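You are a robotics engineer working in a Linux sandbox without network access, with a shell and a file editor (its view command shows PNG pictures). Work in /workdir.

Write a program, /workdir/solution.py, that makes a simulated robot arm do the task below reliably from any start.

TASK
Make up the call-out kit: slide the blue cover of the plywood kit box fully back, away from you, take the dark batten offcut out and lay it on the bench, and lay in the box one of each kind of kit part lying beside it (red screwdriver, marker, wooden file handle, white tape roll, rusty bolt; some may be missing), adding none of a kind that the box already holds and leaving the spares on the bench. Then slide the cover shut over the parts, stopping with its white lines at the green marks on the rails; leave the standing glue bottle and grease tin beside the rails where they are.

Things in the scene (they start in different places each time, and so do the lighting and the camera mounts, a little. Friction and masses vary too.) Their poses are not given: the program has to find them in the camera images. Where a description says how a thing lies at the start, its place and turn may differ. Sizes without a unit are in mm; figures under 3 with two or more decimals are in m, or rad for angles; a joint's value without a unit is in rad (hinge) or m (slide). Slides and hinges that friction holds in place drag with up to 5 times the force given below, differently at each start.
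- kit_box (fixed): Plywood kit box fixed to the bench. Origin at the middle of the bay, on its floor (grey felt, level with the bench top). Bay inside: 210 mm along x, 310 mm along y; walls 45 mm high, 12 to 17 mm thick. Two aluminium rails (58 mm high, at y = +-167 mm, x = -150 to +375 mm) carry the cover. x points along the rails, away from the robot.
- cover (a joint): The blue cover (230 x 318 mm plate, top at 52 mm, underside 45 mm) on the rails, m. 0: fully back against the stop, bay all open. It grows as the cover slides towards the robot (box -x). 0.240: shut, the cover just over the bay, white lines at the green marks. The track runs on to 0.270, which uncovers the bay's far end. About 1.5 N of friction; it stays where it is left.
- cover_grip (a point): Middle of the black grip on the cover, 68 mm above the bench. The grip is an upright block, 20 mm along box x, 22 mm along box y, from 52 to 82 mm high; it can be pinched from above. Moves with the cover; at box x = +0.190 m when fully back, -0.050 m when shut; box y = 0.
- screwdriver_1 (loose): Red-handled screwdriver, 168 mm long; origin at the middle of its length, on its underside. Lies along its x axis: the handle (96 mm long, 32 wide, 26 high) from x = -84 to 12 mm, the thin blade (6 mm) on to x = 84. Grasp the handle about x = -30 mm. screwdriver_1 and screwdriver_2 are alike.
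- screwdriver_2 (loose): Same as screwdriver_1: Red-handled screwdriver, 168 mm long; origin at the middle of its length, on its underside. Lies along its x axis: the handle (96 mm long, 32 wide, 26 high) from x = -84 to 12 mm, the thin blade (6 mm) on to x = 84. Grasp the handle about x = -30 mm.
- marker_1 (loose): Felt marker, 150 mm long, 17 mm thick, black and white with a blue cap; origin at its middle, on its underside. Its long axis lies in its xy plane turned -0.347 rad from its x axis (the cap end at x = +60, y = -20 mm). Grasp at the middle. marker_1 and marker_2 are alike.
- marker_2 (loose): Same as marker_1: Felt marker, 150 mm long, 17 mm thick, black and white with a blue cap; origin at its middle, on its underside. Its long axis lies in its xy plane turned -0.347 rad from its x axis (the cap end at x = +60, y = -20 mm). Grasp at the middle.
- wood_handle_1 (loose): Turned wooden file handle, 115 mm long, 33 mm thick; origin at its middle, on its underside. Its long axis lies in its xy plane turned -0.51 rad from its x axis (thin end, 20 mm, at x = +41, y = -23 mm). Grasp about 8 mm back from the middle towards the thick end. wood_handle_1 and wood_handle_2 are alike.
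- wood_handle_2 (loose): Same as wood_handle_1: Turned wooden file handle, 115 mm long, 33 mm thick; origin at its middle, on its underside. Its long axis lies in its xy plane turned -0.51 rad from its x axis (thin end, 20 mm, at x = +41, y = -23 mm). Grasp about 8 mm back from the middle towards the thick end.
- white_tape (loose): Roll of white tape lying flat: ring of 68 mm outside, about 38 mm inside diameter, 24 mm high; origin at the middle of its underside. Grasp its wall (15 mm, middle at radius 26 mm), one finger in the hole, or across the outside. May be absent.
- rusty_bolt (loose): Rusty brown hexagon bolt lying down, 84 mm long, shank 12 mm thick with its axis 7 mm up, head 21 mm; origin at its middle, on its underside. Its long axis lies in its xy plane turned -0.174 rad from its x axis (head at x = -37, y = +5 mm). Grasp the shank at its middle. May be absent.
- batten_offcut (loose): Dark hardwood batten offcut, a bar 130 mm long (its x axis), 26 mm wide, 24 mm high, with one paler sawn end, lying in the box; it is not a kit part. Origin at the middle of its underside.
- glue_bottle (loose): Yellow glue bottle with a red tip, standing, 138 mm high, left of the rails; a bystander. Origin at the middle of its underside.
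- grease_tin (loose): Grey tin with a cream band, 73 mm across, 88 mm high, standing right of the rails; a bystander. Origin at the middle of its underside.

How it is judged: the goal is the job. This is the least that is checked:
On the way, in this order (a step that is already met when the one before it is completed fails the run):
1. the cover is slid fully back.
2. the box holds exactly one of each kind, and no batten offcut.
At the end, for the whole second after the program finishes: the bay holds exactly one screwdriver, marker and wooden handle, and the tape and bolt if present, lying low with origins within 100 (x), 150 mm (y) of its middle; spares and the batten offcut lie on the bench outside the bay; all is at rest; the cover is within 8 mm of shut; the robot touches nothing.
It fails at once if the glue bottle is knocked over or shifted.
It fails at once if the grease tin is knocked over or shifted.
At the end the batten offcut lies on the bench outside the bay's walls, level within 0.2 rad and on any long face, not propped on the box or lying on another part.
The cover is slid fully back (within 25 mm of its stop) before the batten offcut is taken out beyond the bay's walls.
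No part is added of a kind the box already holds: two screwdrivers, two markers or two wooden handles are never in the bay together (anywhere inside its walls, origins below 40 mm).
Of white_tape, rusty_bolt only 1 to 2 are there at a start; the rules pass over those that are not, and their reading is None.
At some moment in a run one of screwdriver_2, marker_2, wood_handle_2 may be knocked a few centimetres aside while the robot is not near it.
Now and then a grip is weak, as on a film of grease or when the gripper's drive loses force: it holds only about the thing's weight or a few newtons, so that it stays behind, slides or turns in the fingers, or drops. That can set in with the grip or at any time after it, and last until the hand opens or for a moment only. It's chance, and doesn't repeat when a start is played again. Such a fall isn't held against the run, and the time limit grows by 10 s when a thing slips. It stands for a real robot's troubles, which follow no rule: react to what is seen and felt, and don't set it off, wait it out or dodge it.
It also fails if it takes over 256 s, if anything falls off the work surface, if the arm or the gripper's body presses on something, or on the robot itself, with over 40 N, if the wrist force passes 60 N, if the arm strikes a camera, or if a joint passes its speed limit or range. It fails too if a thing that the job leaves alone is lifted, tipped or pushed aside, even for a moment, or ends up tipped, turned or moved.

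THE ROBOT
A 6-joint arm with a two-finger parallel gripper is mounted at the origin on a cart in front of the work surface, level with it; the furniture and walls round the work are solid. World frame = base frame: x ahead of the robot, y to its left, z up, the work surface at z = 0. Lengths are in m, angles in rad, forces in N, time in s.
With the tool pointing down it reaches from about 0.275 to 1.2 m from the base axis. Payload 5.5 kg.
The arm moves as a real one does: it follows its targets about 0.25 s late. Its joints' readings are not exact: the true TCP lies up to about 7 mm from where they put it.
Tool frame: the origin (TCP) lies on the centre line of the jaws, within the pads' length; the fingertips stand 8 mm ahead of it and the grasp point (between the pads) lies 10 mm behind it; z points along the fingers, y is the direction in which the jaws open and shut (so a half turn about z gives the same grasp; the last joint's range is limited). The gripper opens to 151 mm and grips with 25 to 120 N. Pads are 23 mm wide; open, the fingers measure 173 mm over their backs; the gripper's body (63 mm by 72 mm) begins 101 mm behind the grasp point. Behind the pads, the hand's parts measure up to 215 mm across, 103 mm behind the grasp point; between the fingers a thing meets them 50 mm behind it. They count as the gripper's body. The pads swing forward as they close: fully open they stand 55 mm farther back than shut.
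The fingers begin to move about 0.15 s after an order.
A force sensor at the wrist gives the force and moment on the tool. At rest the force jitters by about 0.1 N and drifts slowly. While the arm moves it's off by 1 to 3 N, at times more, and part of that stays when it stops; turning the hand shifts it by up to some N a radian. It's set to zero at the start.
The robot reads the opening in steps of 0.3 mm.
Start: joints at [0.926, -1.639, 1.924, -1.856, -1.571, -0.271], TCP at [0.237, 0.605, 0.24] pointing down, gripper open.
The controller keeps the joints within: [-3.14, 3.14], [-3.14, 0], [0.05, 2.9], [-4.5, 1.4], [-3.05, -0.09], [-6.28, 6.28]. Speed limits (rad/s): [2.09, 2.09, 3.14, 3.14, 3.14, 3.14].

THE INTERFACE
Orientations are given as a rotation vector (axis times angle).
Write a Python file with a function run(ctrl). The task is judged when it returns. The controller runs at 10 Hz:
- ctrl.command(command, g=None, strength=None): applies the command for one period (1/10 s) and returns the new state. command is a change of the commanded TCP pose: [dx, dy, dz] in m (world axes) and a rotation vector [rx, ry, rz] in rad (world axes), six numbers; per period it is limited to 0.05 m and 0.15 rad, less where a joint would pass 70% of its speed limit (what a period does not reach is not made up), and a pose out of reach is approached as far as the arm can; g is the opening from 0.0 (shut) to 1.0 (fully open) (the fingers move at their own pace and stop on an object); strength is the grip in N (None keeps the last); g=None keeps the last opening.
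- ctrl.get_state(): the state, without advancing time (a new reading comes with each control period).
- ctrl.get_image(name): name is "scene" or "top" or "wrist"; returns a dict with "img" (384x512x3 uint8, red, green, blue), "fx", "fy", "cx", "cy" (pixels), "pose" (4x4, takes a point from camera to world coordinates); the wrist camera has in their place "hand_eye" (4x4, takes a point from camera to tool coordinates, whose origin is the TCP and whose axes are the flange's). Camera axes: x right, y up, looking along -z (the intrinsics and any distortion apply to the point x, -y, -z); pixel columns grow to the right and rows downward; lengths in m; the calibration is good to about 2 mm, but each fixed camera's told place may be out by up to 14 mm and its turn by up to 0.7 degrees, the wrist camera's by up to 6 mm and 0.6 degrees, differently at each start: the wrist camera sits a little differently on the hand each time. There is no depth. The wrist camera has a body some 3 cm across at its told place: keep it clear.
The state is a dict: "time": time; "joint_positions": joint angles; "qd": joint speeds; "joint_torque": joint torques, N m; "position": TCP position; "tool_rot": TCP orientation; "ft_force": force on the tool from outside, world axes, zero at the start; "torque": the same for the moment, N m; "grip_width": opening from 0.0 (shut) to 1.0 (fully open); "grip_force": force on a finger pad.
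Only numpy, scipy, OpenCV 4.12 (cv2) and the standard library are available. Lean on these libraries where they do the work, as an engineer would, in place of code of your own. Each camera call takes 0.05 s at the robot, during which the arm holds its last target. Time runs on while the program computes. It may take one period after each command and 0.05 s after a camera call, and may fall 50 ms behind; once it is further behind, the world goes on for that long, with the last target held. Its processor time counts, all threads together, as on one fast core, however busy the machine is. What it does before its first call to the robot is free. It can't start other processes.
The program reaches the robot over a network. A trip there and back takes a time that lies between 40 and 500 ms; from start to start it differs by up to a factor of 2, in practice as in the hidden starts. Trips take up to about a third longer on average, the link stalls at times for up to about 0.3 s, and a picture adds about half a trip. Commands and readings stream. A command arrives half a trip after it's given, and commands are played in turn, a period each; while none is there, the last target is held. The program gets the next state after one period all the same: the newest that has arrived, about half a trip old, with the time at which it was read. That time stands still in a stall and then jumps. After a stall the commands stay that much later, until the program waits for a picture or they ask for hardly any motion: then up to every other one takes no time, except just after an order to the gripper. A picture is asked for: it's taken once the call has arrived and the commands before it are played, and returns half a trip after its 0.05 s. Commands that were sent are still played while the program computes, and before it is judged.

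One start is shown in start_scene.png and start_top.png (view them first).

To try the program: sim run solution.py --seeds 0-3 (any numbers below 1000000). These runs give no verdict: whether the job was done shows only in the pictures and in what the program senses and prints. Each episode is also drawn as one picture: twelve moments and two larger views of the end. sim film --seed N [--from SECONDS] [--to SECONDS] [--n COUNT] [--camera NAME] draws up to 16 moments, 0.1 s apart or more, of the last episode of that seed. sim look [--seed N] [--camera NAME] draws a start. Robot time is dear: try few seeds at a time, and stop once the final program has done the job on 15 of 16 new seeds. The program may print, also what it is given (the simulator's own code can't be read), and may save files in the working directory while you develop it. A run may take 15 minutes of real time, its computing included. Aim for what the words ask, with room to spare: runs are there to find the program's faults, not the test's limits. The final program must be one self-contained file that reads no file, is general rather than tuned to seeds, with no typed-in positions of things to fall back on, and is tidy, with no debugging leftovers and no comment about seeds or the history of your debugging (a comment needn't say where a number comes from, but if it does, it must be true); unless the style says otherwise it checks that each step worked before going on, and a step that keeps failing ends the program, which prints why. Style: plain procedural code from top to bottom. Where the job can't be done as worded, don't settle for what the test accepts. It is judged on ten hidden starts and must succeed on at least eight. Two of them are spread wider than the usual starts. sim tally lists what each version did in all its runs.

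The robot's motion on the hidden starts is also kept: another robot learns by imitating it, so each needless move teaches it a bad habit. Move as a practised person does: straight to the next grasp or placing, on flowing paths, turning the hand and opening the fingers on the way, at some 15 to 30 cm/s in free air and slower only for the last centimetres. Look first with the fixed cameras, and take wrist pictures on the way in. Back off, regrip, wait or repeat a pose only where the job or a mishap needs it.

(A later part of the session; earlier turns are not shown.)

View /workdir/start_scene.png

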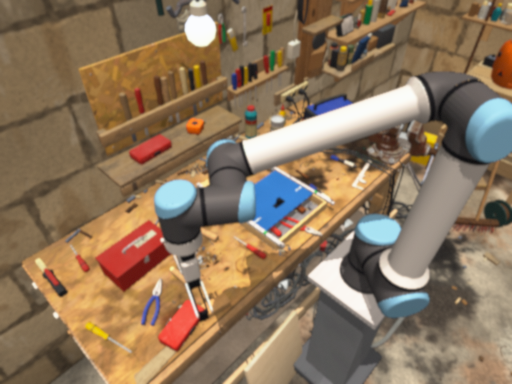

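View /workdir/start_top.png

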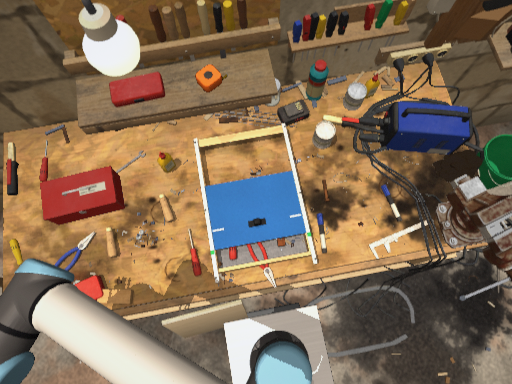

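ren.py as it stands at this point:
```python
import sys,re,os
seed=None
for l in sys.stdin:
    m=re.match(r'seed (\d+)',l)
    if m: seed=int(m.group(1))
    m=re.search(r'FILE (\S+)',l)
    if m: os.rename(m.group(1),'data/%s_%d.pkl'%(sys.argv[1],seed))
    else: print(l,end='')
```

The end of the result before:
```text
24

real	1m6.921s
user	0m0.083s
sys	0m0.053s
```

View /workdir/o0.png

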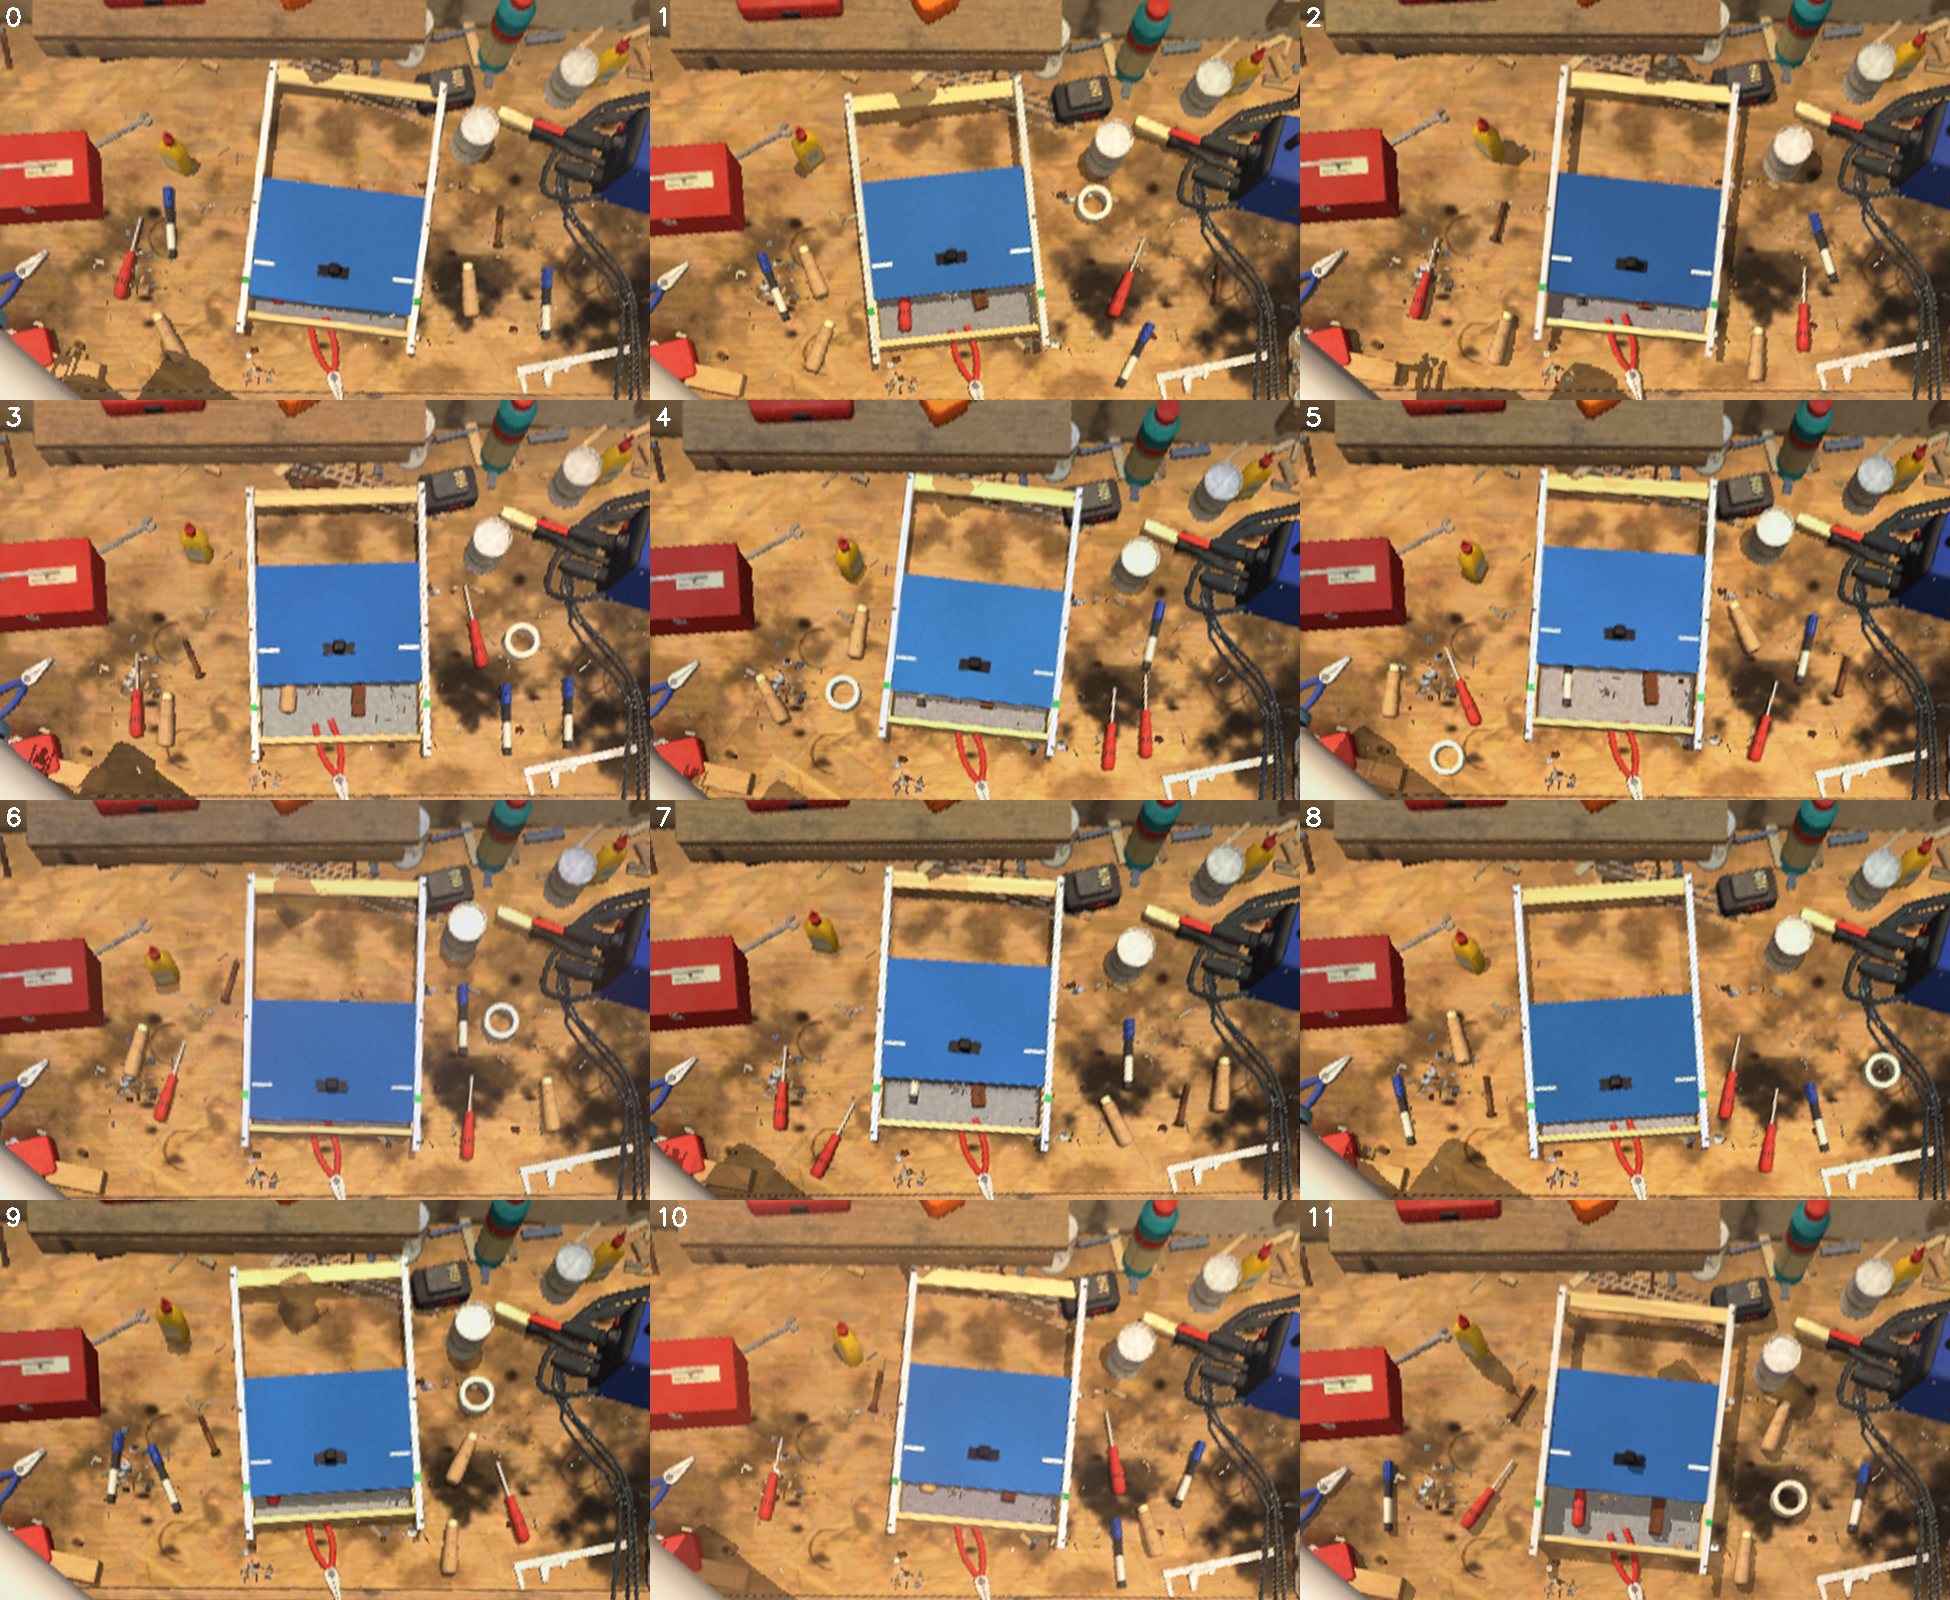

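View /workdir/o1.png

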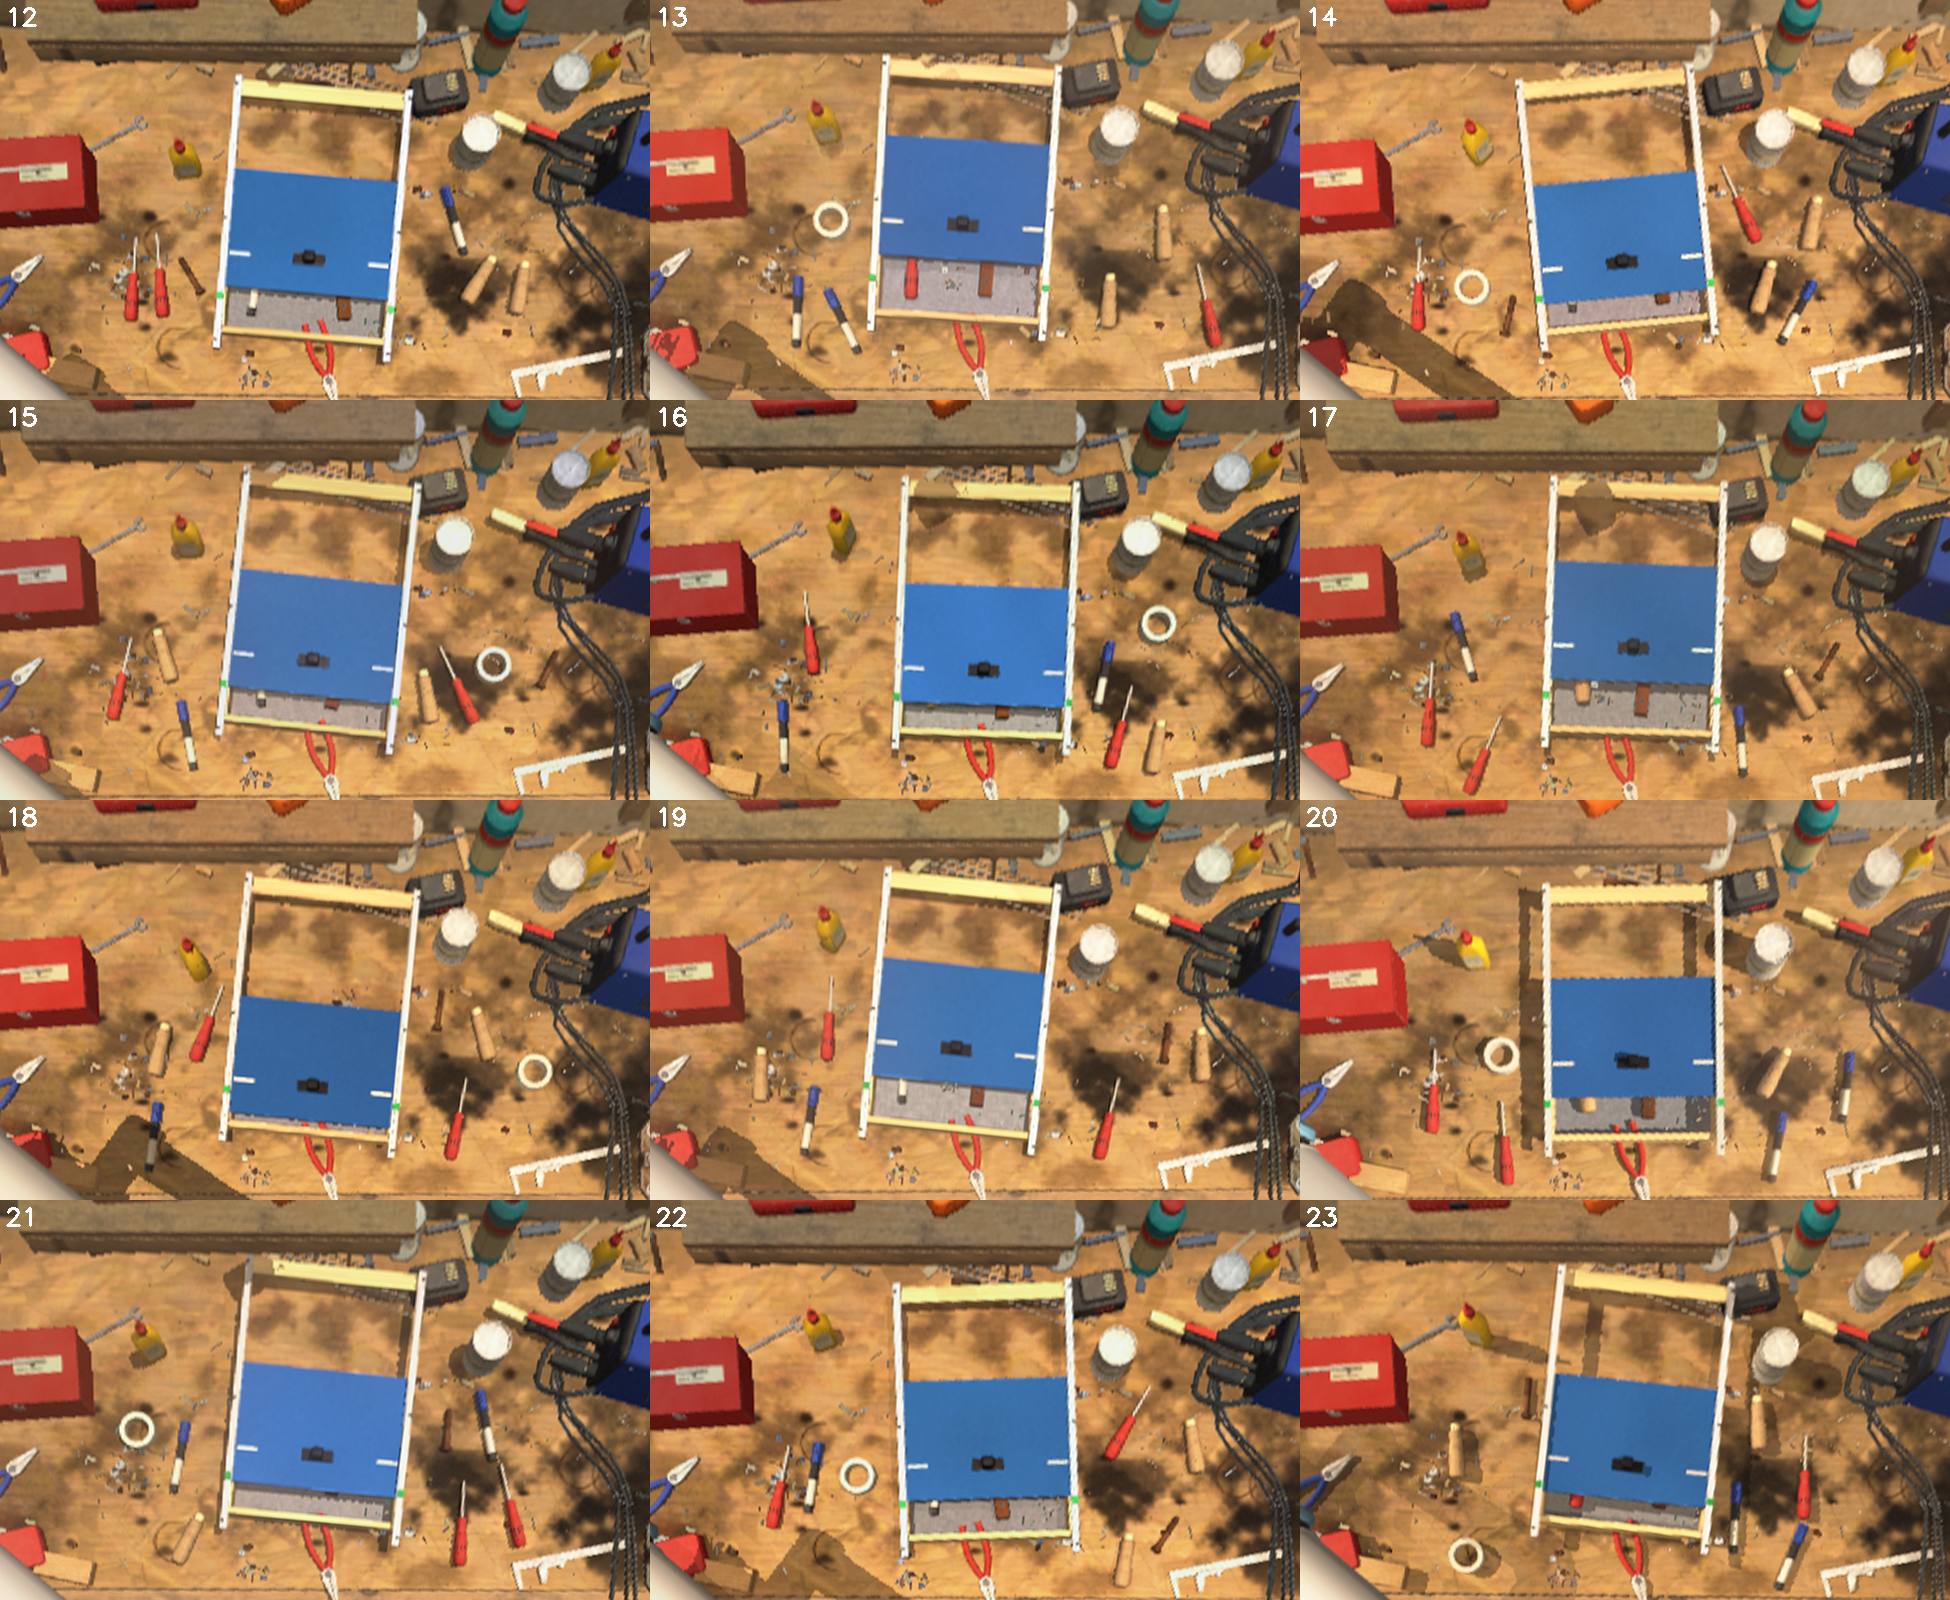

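```bash
cd /workdir; cat > plib.txt <<'E'
import numpy as np, pickle, time
from scipy.spatial.transform import Rotation as Rot
def Rd(yaw): return Rot.from_euler('z',yaw)*Rot.from_euler('x',np.pi)
class A:
    def __init__(s,c):
        s.c=c; st=c.get_state(); s.p=st['position'].copy(); R=Rot.from_rotvec(st['tool_rot']).as_matrix(); s.yaw=np.arctan2(R[1,0],R[0,0]); s.log=[]; s.pics=[]
    def step(s,p,yaw,g=None,strength=None):
        st=s.c.command(np.r_[p-s.p,0,0,yaw-s.yaw],g,strength); s.p=np.array(p,float); s.yaw=yaw; s.log.append((s.p.copy(),yaw,g,st)); return st
    def go(s,p,yaw=None,v=0.25,g=None):
        yaw=s.yaw if yaw is None else yaw
        p=np.array(p,float);p0=s.p.copy();y0=s.yaw
        n=int(max(np.linalg.norm(p-p0)/v*1.5,abs(yaw-y0)/1.2*1.5)*10)+2
        for i in range(1,n+1):
            u=i/n;u=u*u*(3-2*u); s.step(p0+(p-p0)*u,y0+(yaw-y0)*u,g)
    def wait(s,n,g=None,strength=None):
        for i in range(n): st=s.step(s.p,s.yaw,g,strength)
        return st
    def pic(s,tag,name='wrist'):
        b=s.c.get_state(); d=s.c.get_image(name); d.update(tag=tag,name=name,before=b,state=s.c.get_state(),k=len(s.log)); s.pics.append(d); return d
    def save(s):
        f='data/tmp_%d.pkl'%(time.time_ns()); pickle.dump(dict(log=s.log,pics=s.pics),open(f,'wb')); print('FILE',f)
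E
cat plib.txt - > probe1.py <<'E'
def run(ctrl):
    a=A(ctrl); a.pic('top','top'); a.pic('start')
    a.go([0.5,0.33,0.2],0.0,g=0.45); a.wait(6); a.pic('left')
    a.go([0.5,0.0,0.22],np.pi/2); a.pic('box90_0');a.pic('box90_1'); a.wait(6); a.pic('box90'); a.pic('sc','scene'); a.pic('top1','top')
    a.go([0.55,0.0,0.25],0); a.wait(6); a.pic('box0'); 
    for g in (0.0,0.2,0.7,1.0):
        a.wait(14,g); a.pic('g%.1f'%g)
    a.go([0.5,-0.33,0.2],0.0,g=0.45); a.wait(6); a.pic('right'); a.pic('top2','top')
    a.go([0.5,-0.33,0.1],0.0,g=0.45); a.wait(6); a.pic('rightlow')
    a.go([0.30,-0.12,0.1],0.0,g=0.2); a.go([0.295,-0.12,0.022]); st=a.wait(6); f0=st['ft_force']; a.pic('low')
    for i in range(70):
        st=a.step(a.p-[0,0,0.0004],a.yaw)
        if st['ft_force'][2]-f0[2]>6: break
    a.wait(5); a.pic('touch'); a.pic('sc2','scene')
    a.go(a.p+[0,0,0.05]); a.save()
E
time sim run probe1.py --seeds 1 | python3 ren.py p1; ls pics
```

```text
seed 1: ran (29.39 s)
  peaks (forces smoothed over 0.04 s; joint_speed as a share of its limit): {'wrist_N': 55.58, 'joint_speed': 0.49}
  printed:
seed 1 drawn, picture: /workdir/pics/film_27_1.png
1 run
film_27_1.png
look_1.png
look_2.png
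look_3.png
look_4.png
look_5.png

real	1m17.580s
user	0m0.085s
sys	0m0.035s
```

```bash
cd /workdir; cat > v1.py <<'E'
import pickle,numpy as np,cv2,sys
np.set_printoptions(precision=4,suppress=True,linewidth=200)
d=pickle.load(open(sys.argv[1],'rb'))
ims=[]
for p in d['pics']:
    print(p['tag'],p['k'],round(p['before']['time'],3),round(p['state']['time'],3),p['state']['position'],p['state']['grip_width'])
    i=p['img'][...,::-1].copy(); cv2.putText(i,p['tag'],(5,20),0,0.7,(255,255,255),2); ims.append(i)
while len(ims)%4: ims.append(ims[0]*0)
cv2.imwrite('a.png',np.vstack([np.hstack(ims[i:i+4]) for i in range(0,len(ims),4)]))
if len(sys.argv)>2:
  for k,(p,y,g,s) in enumerate(d['log']):
    if k<32 or k>len(d['log'])-50 or 72<k<110: print(k,round(s['time'],3),p,s['position'],g,round(s['grip_width'],3),s['ft_force'].round(1))
E
python3 v1.py data/p1_1.pkl x
```

View /workdir/a.png

View /workdir/pics/film_27_1.png

```text
top 0 0.0 0.092 [0.2373 0.6051 0.24  ] 0.9990716180371354
start 0 0.092 0.217 [0.2374 0.6051 0.24  ] 0.9990716180371354
left 30 3.225 3.358 [0.5    0.3301 0.2   ] 0.4495822281167109
box90_0 51 5.458 5.583 [0.5003 0.0103 0.2194] 0.4495822281167109
box90_1 51 5.583 5.708 [0.5002 0.0044 0.2198] 0.4495822281167109
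box90 57 6.308 6.442 [0.5  0.   0.22] 0.4495822281167109
sc 57 6.442 6.567 [0.5  0.   0.22] 0.4495822281167109
top1 57 6.567 6.683 [ 0.5  -0.    0.22] 0.4495822281167109
box0 84 9.375 9.517 [0.55 0.   0.25] 0.4495822281167109
g0.0 98 10.917 11.042 [ 0.55 -0.    0.25] 0.0
g0.2 112 12.442 12.567 [ 0.55 -0.    0.25] 0.19981432360742707
g0.7 126 13.967 14.1 [ 0.55 -0.    0.25] 0.6993501326259948
g1.0 140 15.5 15.633 [ 0.55 -0.    0.25] 0.9990716180371354
right 168 18.442 18.583 [ 0.5    -0.3299  0.2   ] 0.4495822281167109
top2 168 18.583 18.7 [ 0.5    -0.3299  0.2   ] 0.4495822281167109
rightlow 182 20.092 20.225 [ 0.5    -0.33    0.1002] 0.4495822281167109
low 213 23.317 23.458 [ 0.295  -0.12    0.0222] 0.19981432360742707
touch 251 27.25 27.433 [ 0.2951 -0.1205  0.0099] 0.19981432360742707
sc2 251 27.433 27.542 [ 0.2951 -0.1205  0.0099] 0.19981432360742707
0 0.325 [0.2387 0.6037 0.2398] [0.2374 0.6051 0.24  ] 0.45 0.999 [-0.   0.1  0. ]
1 0.425 [0.2425 0.5997 0.2392] [0.2376 0.6049 0.24  ] 0.45 0.995 [-0.1  0.5 -0.2]
2 0.525 [0.2486 0.5933 0.2383] [0.2386 0.6038 0.2398] 0.45 0.927 [-0.5  1.1  0.3]
3 0.625 [0.2568 0.5848 0.237 ] [0.2412 0.6012 0.2395] 0.45 0.833 [-0.3  1.  -0.2]
4 0.725 [0.2668 0.5743 0.2355] [0.2456 0.5966 0.2388] 0.45 0.718 [-0.8  0.5 -1.9]
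5 0.825 [0.2784 0.5621 0.2338] [0.252  0.59   0.2378] 0.45 0.583 [-0.6  0.9 -0.7]
6 0.925 [0.2914 0.5486 0.2318] [0.2603 0.5814 0.2366] 0.45 0.472 [-1.3  0.9 -1.2]
7 1.017 [0.3055 0.5338 0.2296] [0.2695 0.5719 0.2352] 0.45 0.45 [-0.3 -0.4  0.7]
8 1.117 [0.3205 0.5181 0.2273] [0.281  0.5601 0.2335] 0.45 0.45 [-1.2  0.1 -0.6]
9 1.217 [0.3362 0.5016 0.225 ] [0.2939 0.5468 0.2316] 0.45 0.45 [-0.4  0.7 -0.2]
10 1.325 [0.3523 0.4847 0.2225] [0.3091 0.5311 0.2293] 0.45 0.45 [0.4 0.5 0.9]
11 1.417 [0.3687 0.4676 0.22  ] [0.3227 0.517  0.2272] 0.45 0.45 [ 0.9  0.3 -0.2]
12 1.525 [0.3851 0.4504 0.2175] [0.3396 0.4995 0.2246] 0.45 0.45 [0.1 0.4 0.5]
13 1.617 [0.4012 0.4335 0.215 ] [0.3542 0.4843 0.2224] 0.45 0.45 [-1.5  2.5 -1.7]
14 1.708 [0.4169 0.4171 0.2127] [0.3689 0.4688 0.2202] 0.45 0.45 [-1.2 -0.4 -0.9]
15 1.825 [0.4319 0.4013 0.2104] [0.3877 0.4492 0.2173] 0.45 0.45 [0.4 1.3 2. ]
16 1.917 [0.446  0.3866 0.2082] [0.4022 0.434  0.2151] 0.45 0.45 [0.2 0.2 1.4]
17 2.025 [0.459  0.373  0.2063] [0.4188 0.4166 0.2125] 0.45 0.45 [-0.5  0.1 -0.7]
18 2.125 [0.4706 0.3608 0.2045] [0.4334 0.4012 0.2103] 0.45 0.45 [-0.9  1.8  0.1]
19 2.217 [0.4805 0.3504 0.203 ] [0.4459 0.388  0.2083] 0.45 0.45 [ 1.3  0.4 -1.3]
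20 2.308 [0.4887 0.3418 0.2017] [0.4575 0.3757 0.2066] 0.45 0.45 [1.1 0.1 0.9]
21 2.417 [0.4948 0.3354 0.2008] [0.4696 0.3628 0.2047] 0.45 0.45 [-0.  -1.   0.9]
22 2.517 [0.4987 0.3314 0.2002] [0.4792 0.3525 0.2032] 0.45 0.45 [-0.4  0.5  1.4]
23 2.625 [0.5  0.33 0.2 ] [0.4875 0.3436 0.2019] 0.45 0.45 [0.2 0.5 0.9]
24 2.725 [0.5  0.33 0.2 ] [0.493  0.3377 0.2011] None 0.45 [ 0.2 -0.9  0.2]
25 2.825 [0.5  0.33 0.2 ] [0.4964 0.3339 0.2005] None 0.45 [-0.1 -0.1  0.2]
26 2.925 [0.5  0.33 0.2 ] [0.4983 0.3319 0.2002] None 0.45 [-0.7  0.   0. ]
27 3.017 [0.5  0.33 0.2 ] [0.4991 0.331  0.2001] None 0.45 [-0.4  0.2 -0.1]
28 3.117 [0.5  0.33 0.2 ] [0.4996 0.3304 0.2001] None 0.45 [-0.3  0.3  0.1]
29 3.225 [0.5  0.33 0.2 ] [0.4998 0.3302 0.2   ] None 0.45 [-0.2  0.4 -0. ]
30 3.458 [0.5    0.3278 0.2001] [0.5  0.33 0.2 ] None 0.45 [-0.5  0.4  0.2]
31 3.558 [0.5    0.3216 0.2005] [0.5    0.3297 0.2   ] None 0.45 [-0.4  0.7 -0.2]
73 8.383 [0.5452 0.     0.2471] [ 0.5369 -0.      0.2422] None 0.45 [-0.6  0.   1.1]
74 8.483 [0.5472 0.     0.2483] [ 0.5399 -0.      0.244 ] None 0.45 [ 0.3  0.8 -0.7]
75 8.583 [0.5487 0.     0.2492] [ 0.5426 -0.      0.2456] None 0.45 [-0.1  0.9 -0.6]
76 8.675 [0.5497 0.     0.2498] [ 0.5447 -0.      0.2468] None 0.45 [-0.7 -0.1 -1. ]
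77 8.783 [0.55 0.   0.25] [ 0.5468 -0.      0.2481] None 0.45 [ 0.3  0.4 -0.5]
78 8.875 [0.55 0.   0.25] [ 0.5481 -0.      0.2489] None 0.45 [-0.5 -0.2  0.2]
79 8.983 [0.55 0.   0.25] [ 0.5491 -0.      0.2494] None 0.45 [-0.5  0.2 -0.3]
80 9.067 [0.55 0.   0.25] [0.5495 0.     0.2497] None 0.45 [-0.2  0.2 -0.2]
81 9.175 [0.55 0.   0.25] [ 0.5498 -0.      0.2499] None 0.45 [-0.1 -0.1  0. ]
82 9.275 [0.55 0.   0.25] [0.5499 0.     0.2499] None 0.45 [-0.3  0.2 -0.1]
83 9.375 [0.55 0.   0.25] [ 0.55 -0.    0.25] None 0.45 [-0.5 -0.1  0. ]
84 9.608 [0.55 0.   0.25] [0.55 0.   0.25] 0.0 0.45 [-0.4  0.2  0.1]
85 9.717 [0.55 0.   0.25] [ 0.55 -0.    0.25] 0.0 0.446 [-0.2  0.1  0. ]
86 9.817 [0.55 0.   0.25] [0.55 0.   0.25] 0.0 0.346 [-0.3  0.2 -0.1]
87 9.917 [0.55 0.   0.25] [ 0.55 -0.    0.25] 0.0 0.241 [-0.4  0.1 -0.1]
88 10.008 [0.55 0.   0.25] [ 0.55 -0.    0.25] 0.0 0.142 [-0.4  0.2 -0. ]
89 10.117 [0.55 0.   0.25] [ 0.55 -0.    0.25] 0.0 0.028 [-0.4  0.2 -0.1]
90 10.217 [0.55 0.   0.25] [ 0.55 -0.    0.25] 0.0 0.0 [-0.3  0.2 -0.1]
91 10.317 [0.55 0.   0.25] [ 0.55 -0.    0.25] 0.0 0.0 [-0.3  0.1  0.1]
92 10.408 [0.55 0.   0.25] [ 0.55 -0.    0.25] 0.0 0.0 [-0.4  0.3  0.1]
93 10.508 [0.55 0.   0.25] [ 0.55 -0.    0.25] 0.0 0.0 [-0.3  0.2  0.1]
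94 10.617 [0.55 0.   0.25] [ 0.55 -0.    0.25] 0.0 0.0 [-0.3  0.3  0.1]
95 10.708 [0.55 0.   0.25] [0.55 0.   0.25] 0.0 0.0 [-0.3  0.2  0. ]
96 10.817 [0.55 0.   0.25] [0.55 0.   0.25] 0.0 0.0 [-0.3  0.2  0. ]
97 10.917 [0.55 0.   0.25] [ 0.55 -0.    0.25] 0.0 0.0 [-0.3  0.2 -0. ]
98 11.142 [0.55 0.   0.25] [ 0.55 -0.    0.25] 0.2 0.0 [-0.3  0.2  0.1]
99 11.233 [0.55 0.   0.25] [ 0.55 -0.    0.25] 0.2 0.0 [-0.4  0.1  0.1]
100 11.333 [0.55 0.   0.25] [ 0.55 -0.    0.25] 0.2 0.094 [-0.4  0.2  0.1]
101 11.442 [0.55 0.   0.25] [ 0.55 -0.    0.25] 0.2 0.198 [-0.3  0.   0.1]
102 11.542 [0.55 0.   0.25] [0.55 0.   0.25] 0.2 0.2 [-0.4  0.2  0.1]
103 11.642 [0.55 0.   0.25] [0.55 0.   0.25] 0.2 0.2 [-0.3  0.2  0.1]
104 11.733 [0.55 0.   0.25] [0.55 0.   0.25] 0.2 0.2 [-0.3  0.1 -0. ]
105 11.833 [0.55 0.   0.25] [ 0.55 -0.    0.25] 0.2 0.2 [-0.4  0.1  0. ]
106 11.933 [0.55 0.   0.25] [ 0.55 -0.    0.25] 0.2 0.2 [-0.3  0.1  0.1]
107 12.033 [0.55 0.   0.25] [ 0.55 -0.    0.25] 0.2 0.2 [-0.2  0.1  0.1]
108 12.133 [0.55 0.   0.25] [ 0.55 -0.    0.25] 0.2 0.2 [-0.4  0.1  0. ]
109 12.233 [0.55 0.   0.25] [ 0.55 -0.    0.25] 0.2 0.2 [-0.4  0.1  0. ]
207 22.825 [ 0.295 -0.12   0.022] [ 0.2969 -0.1207  0.0437] None 0.2 [ 0.3  0.2 -0.1]
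208 22.925 [ 0.295 -0.12   0.022] [ 0.296  -0.1203  0.0334] None 0.2 [ 0.   0.8 -0.2]
209 23.033 [ 0.295 -0.12   0.022] [ 0.2954 -0.1201  0.0273] None 0.2 [-0.4  0.7 -0.5]
210 23.133 [ 0.295 -0.12   0.022] [ 0.2952 -0.12    0.0245] None 0.2 [-0.6  0.3 -0.5]
211 23.217 [ 0.295 -0.12   0.022] [ 0.2951 -0.12    0.0233] None 0.2 [0.3 0.2 0. ]
212 23.317 [ 0.295 -0.12   0.022] [ 0.295  -0.12    0.0226] None 0.2 [-0.2  0.2  0.2]
213 23.558 [ 0.295  -0.12    0.0216] [ 0.295  -0.12    0.0221] None 0.2 [-0.2  0.4  0.2]
214 23.65 [ 0.295  -0.12    0.0212] [ 0.295 -0.12   0.022] None 0.2 [-0.3  0.3  0.2]
215 23.75 [ 0.295  -0.12    0.0208] [ 0.295  -0.12    0.0218] None 0.2 [-0.1  0.3  0.2]
216 23.85 [ 0.295  -0.12    0.0204] [ 0.295  -0.12    0.0215] None 0.2 [0.1 0.  0.2]
217 23.95 [ 0.295 -0.12   0.02 ] [ 0.295  -0.12    0.0211] None 0.2 [0.1 0.6 0.1]
218 24.05 [ 0.295  -0.12    0.0196] [ 0.295  -0.12    0.0208] None 0.2 [-0.1  0.3 -0. ]
219 24.15 [ 0.295  -0.12    0.0192] [ 0.295  -0.12    0.0204] None 0.2 [-0.3  0.2  0.1]
220 24.25 [ 0.295  -0.12    0.0188] [ 0.295 -0.12   0.02 ] None 0.2 [-0.1  0.2  0.4]
221 24.35 [ 0.295  -0.12    0.0184] [ 0.295  -0.12    0.0196] None 0.2 [-0.3 -0.1  0.3]
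222 24.45 [ 0.295 -0.12   0.018] [ 0.295  -0.12    0.0192] None 0.2 [-0.4  0.3  0.2]
223 24.558 [ 0.295  -0.12    0.0176] [ 0.295  -0.12    0.0188] None 0.2 [-0.4  0.4 -0. ]
224 24.65 [ 0.295  -0.12    0.0172] [ 0.295  -0.12    0.0184] None 0.2 [-0.2  0.6 -0.2]
225 24.75 [ 0.295  -0.12    0.0168] [ 0.295 -0.12   0.018] None 0.2 [ 0.   0.6 -0.3]
226 24.858 [ 0.295  -0.12    0.0164] [ 0.295  -0.12    0.0175] None 0.2 [-0.1  0.2  0.3]
227 24.95 [ 0.295 -0.12   0.016] [ 0.295  -0.12    0.0172] None 0.2 [-0.1  0.4 -0. ]
228 25.05 [ 0.295  -0.12    0.0156] [ 0.295  -0.12    0.0168] None 0.2 [-0.2  0.2  0.1]
229 25.158 [ 0.295  -0.12    0.0152] [ 0.295  -0.12    0.0164] None 0.2 [0.2 0.3 0.1]
230 25.225 [ 0.295  -0.12    0.0148] [ 0.295  -0.12    0.0161] None 0.2 [-0.2  0.3  0.3]
231 25.358 [ 0.295  -0.12    0.0144] [ 0.295  -0.12    0.0156] None 0.2 [-0.1  0.6  0.1]
232 25.458 [ 0.295 -0.12   0.014] [ 0.295  -0.12    0.0151] None 0.2 [-0.1  0.3  0.2]
233 25.55 [ 0.295  -0.12    0.0136] [ 0.295  -0.12    0.0148] None 0.2 [-0.   0.2 -0.3]
234 25.65 [ 0.295  -0.12    0.0132] [ 0.295  -0.12    0.0144] None 0.2 [-0.1  0.4 -0. ]
235 25.758 [ 0.295  -0.12    0.0128] [ 0.295 -0.12   0.014] None 0.2 [0.  0.4 0.1]
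236 25.858 [ 0.295  -0.12    0.0124] [ 0.295  -0.12    0.0136] None 0.2 [0.  0.6 0.1]
237 25.95 [ 0.295 -0.12   0.012] [ 0.295  -0.12    0.0132] None 0.2 [0.1 0.7 0.3]
238 26.042 [ 0.295  -0.12    0.0116] [ 0.295  -0.12    0.0128] None 0.2 [0.2 0.2 0.1]
239 26.15 [ 0.295  -0.12    0.0112] [ 0.295  -0.12    0.0124] None 0.2 [-0.1  0.1 -0.2]
240 26.258 [ 0.295  -0.12    0.0108] [ 0.295 -0.12   0.012] None 0.2 [ 0.1  0.3 -0.2]
241 26.358 [ 0.295  -0.12    0.0104] [ 0.295  -0.12    0.0115] None 0.2 [ 0.1  0.3 -0.3]
242 26.458 [ 0.295 -0.12   0.01 ] [ 0.295  -0.12    0.0112] None 0.2 [-0.   0.3 -0.1]
243 26.55 [ 0.295  -0.12    0.0096] [ 0.295  -0.12    0.0108] None 0.2 [-0.2 -0.1 -0.2]
244 26.65 [ 0.295  -0.12    0.0092] [ 0.295  -0.12    0.0104] None 0.2 [-0.1  0.   0.2]
245 26.75 [ 0.295  -0.12    0.0088] [ 0.295  -0.1201  0.0101] None 0.2 [-3.2  2.6  8.5]
246 26.8 [ 0.295  -0.12    0.0088] [ 0.2951 -0.1202  0.0101] None 0.2 [-5.4  4.7 14.2]
247 26.942 [ 0.295  -0.12    0.0088] [ 0.2951 -0.1204  0.0099] None 0.2 [-12.9  13.7  33.9]
248 27.058 [ 0.295  -0.12    0.0088] [ 0.2951 -0.1205  0.0099] None 0.2 [-16.1  17.5  42.2]
249 27.158 [ 0.295  -0.12    0.0088] [ 0.2951 -0.1205  0.0099] None 0.2 [-17.3  18.8  45.4]
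250 27.25 [ 0.295  -0.12    0.0088] [ 0.2951 -0.1205  0.0099] None 0.2 [-18.1  19.5  47. ]
251 27.633 [ 0.295 -0.12   0.014] [ 0.2952 -0.1205  0.0099] None 0.2 [-18.6  20.2  48.4]
252 27.75 [ 0.295  -0.12    0.0264] [ 0.295  -0.1202  0.0102] None 0.2 [-1.4  3.1  2. ]
253 27.85 [ 0.295  -0.12    0.0412] [ 0.2949 -0.1199  0.0136] None 0.2 [-0.3  0.4 -0.8]
254 27.942 [ 0.295  -0.12    0.0536] [ 0.295  -0.12    0.0207] None 0.2 [-0.3 -0.1 -0.4]
255 28.042 [ 0.295  -0.12    0.0588] [ 0.2952 -0.1203  0.0312] None 0.2 [ 0.4  0.3 -0.4]
```

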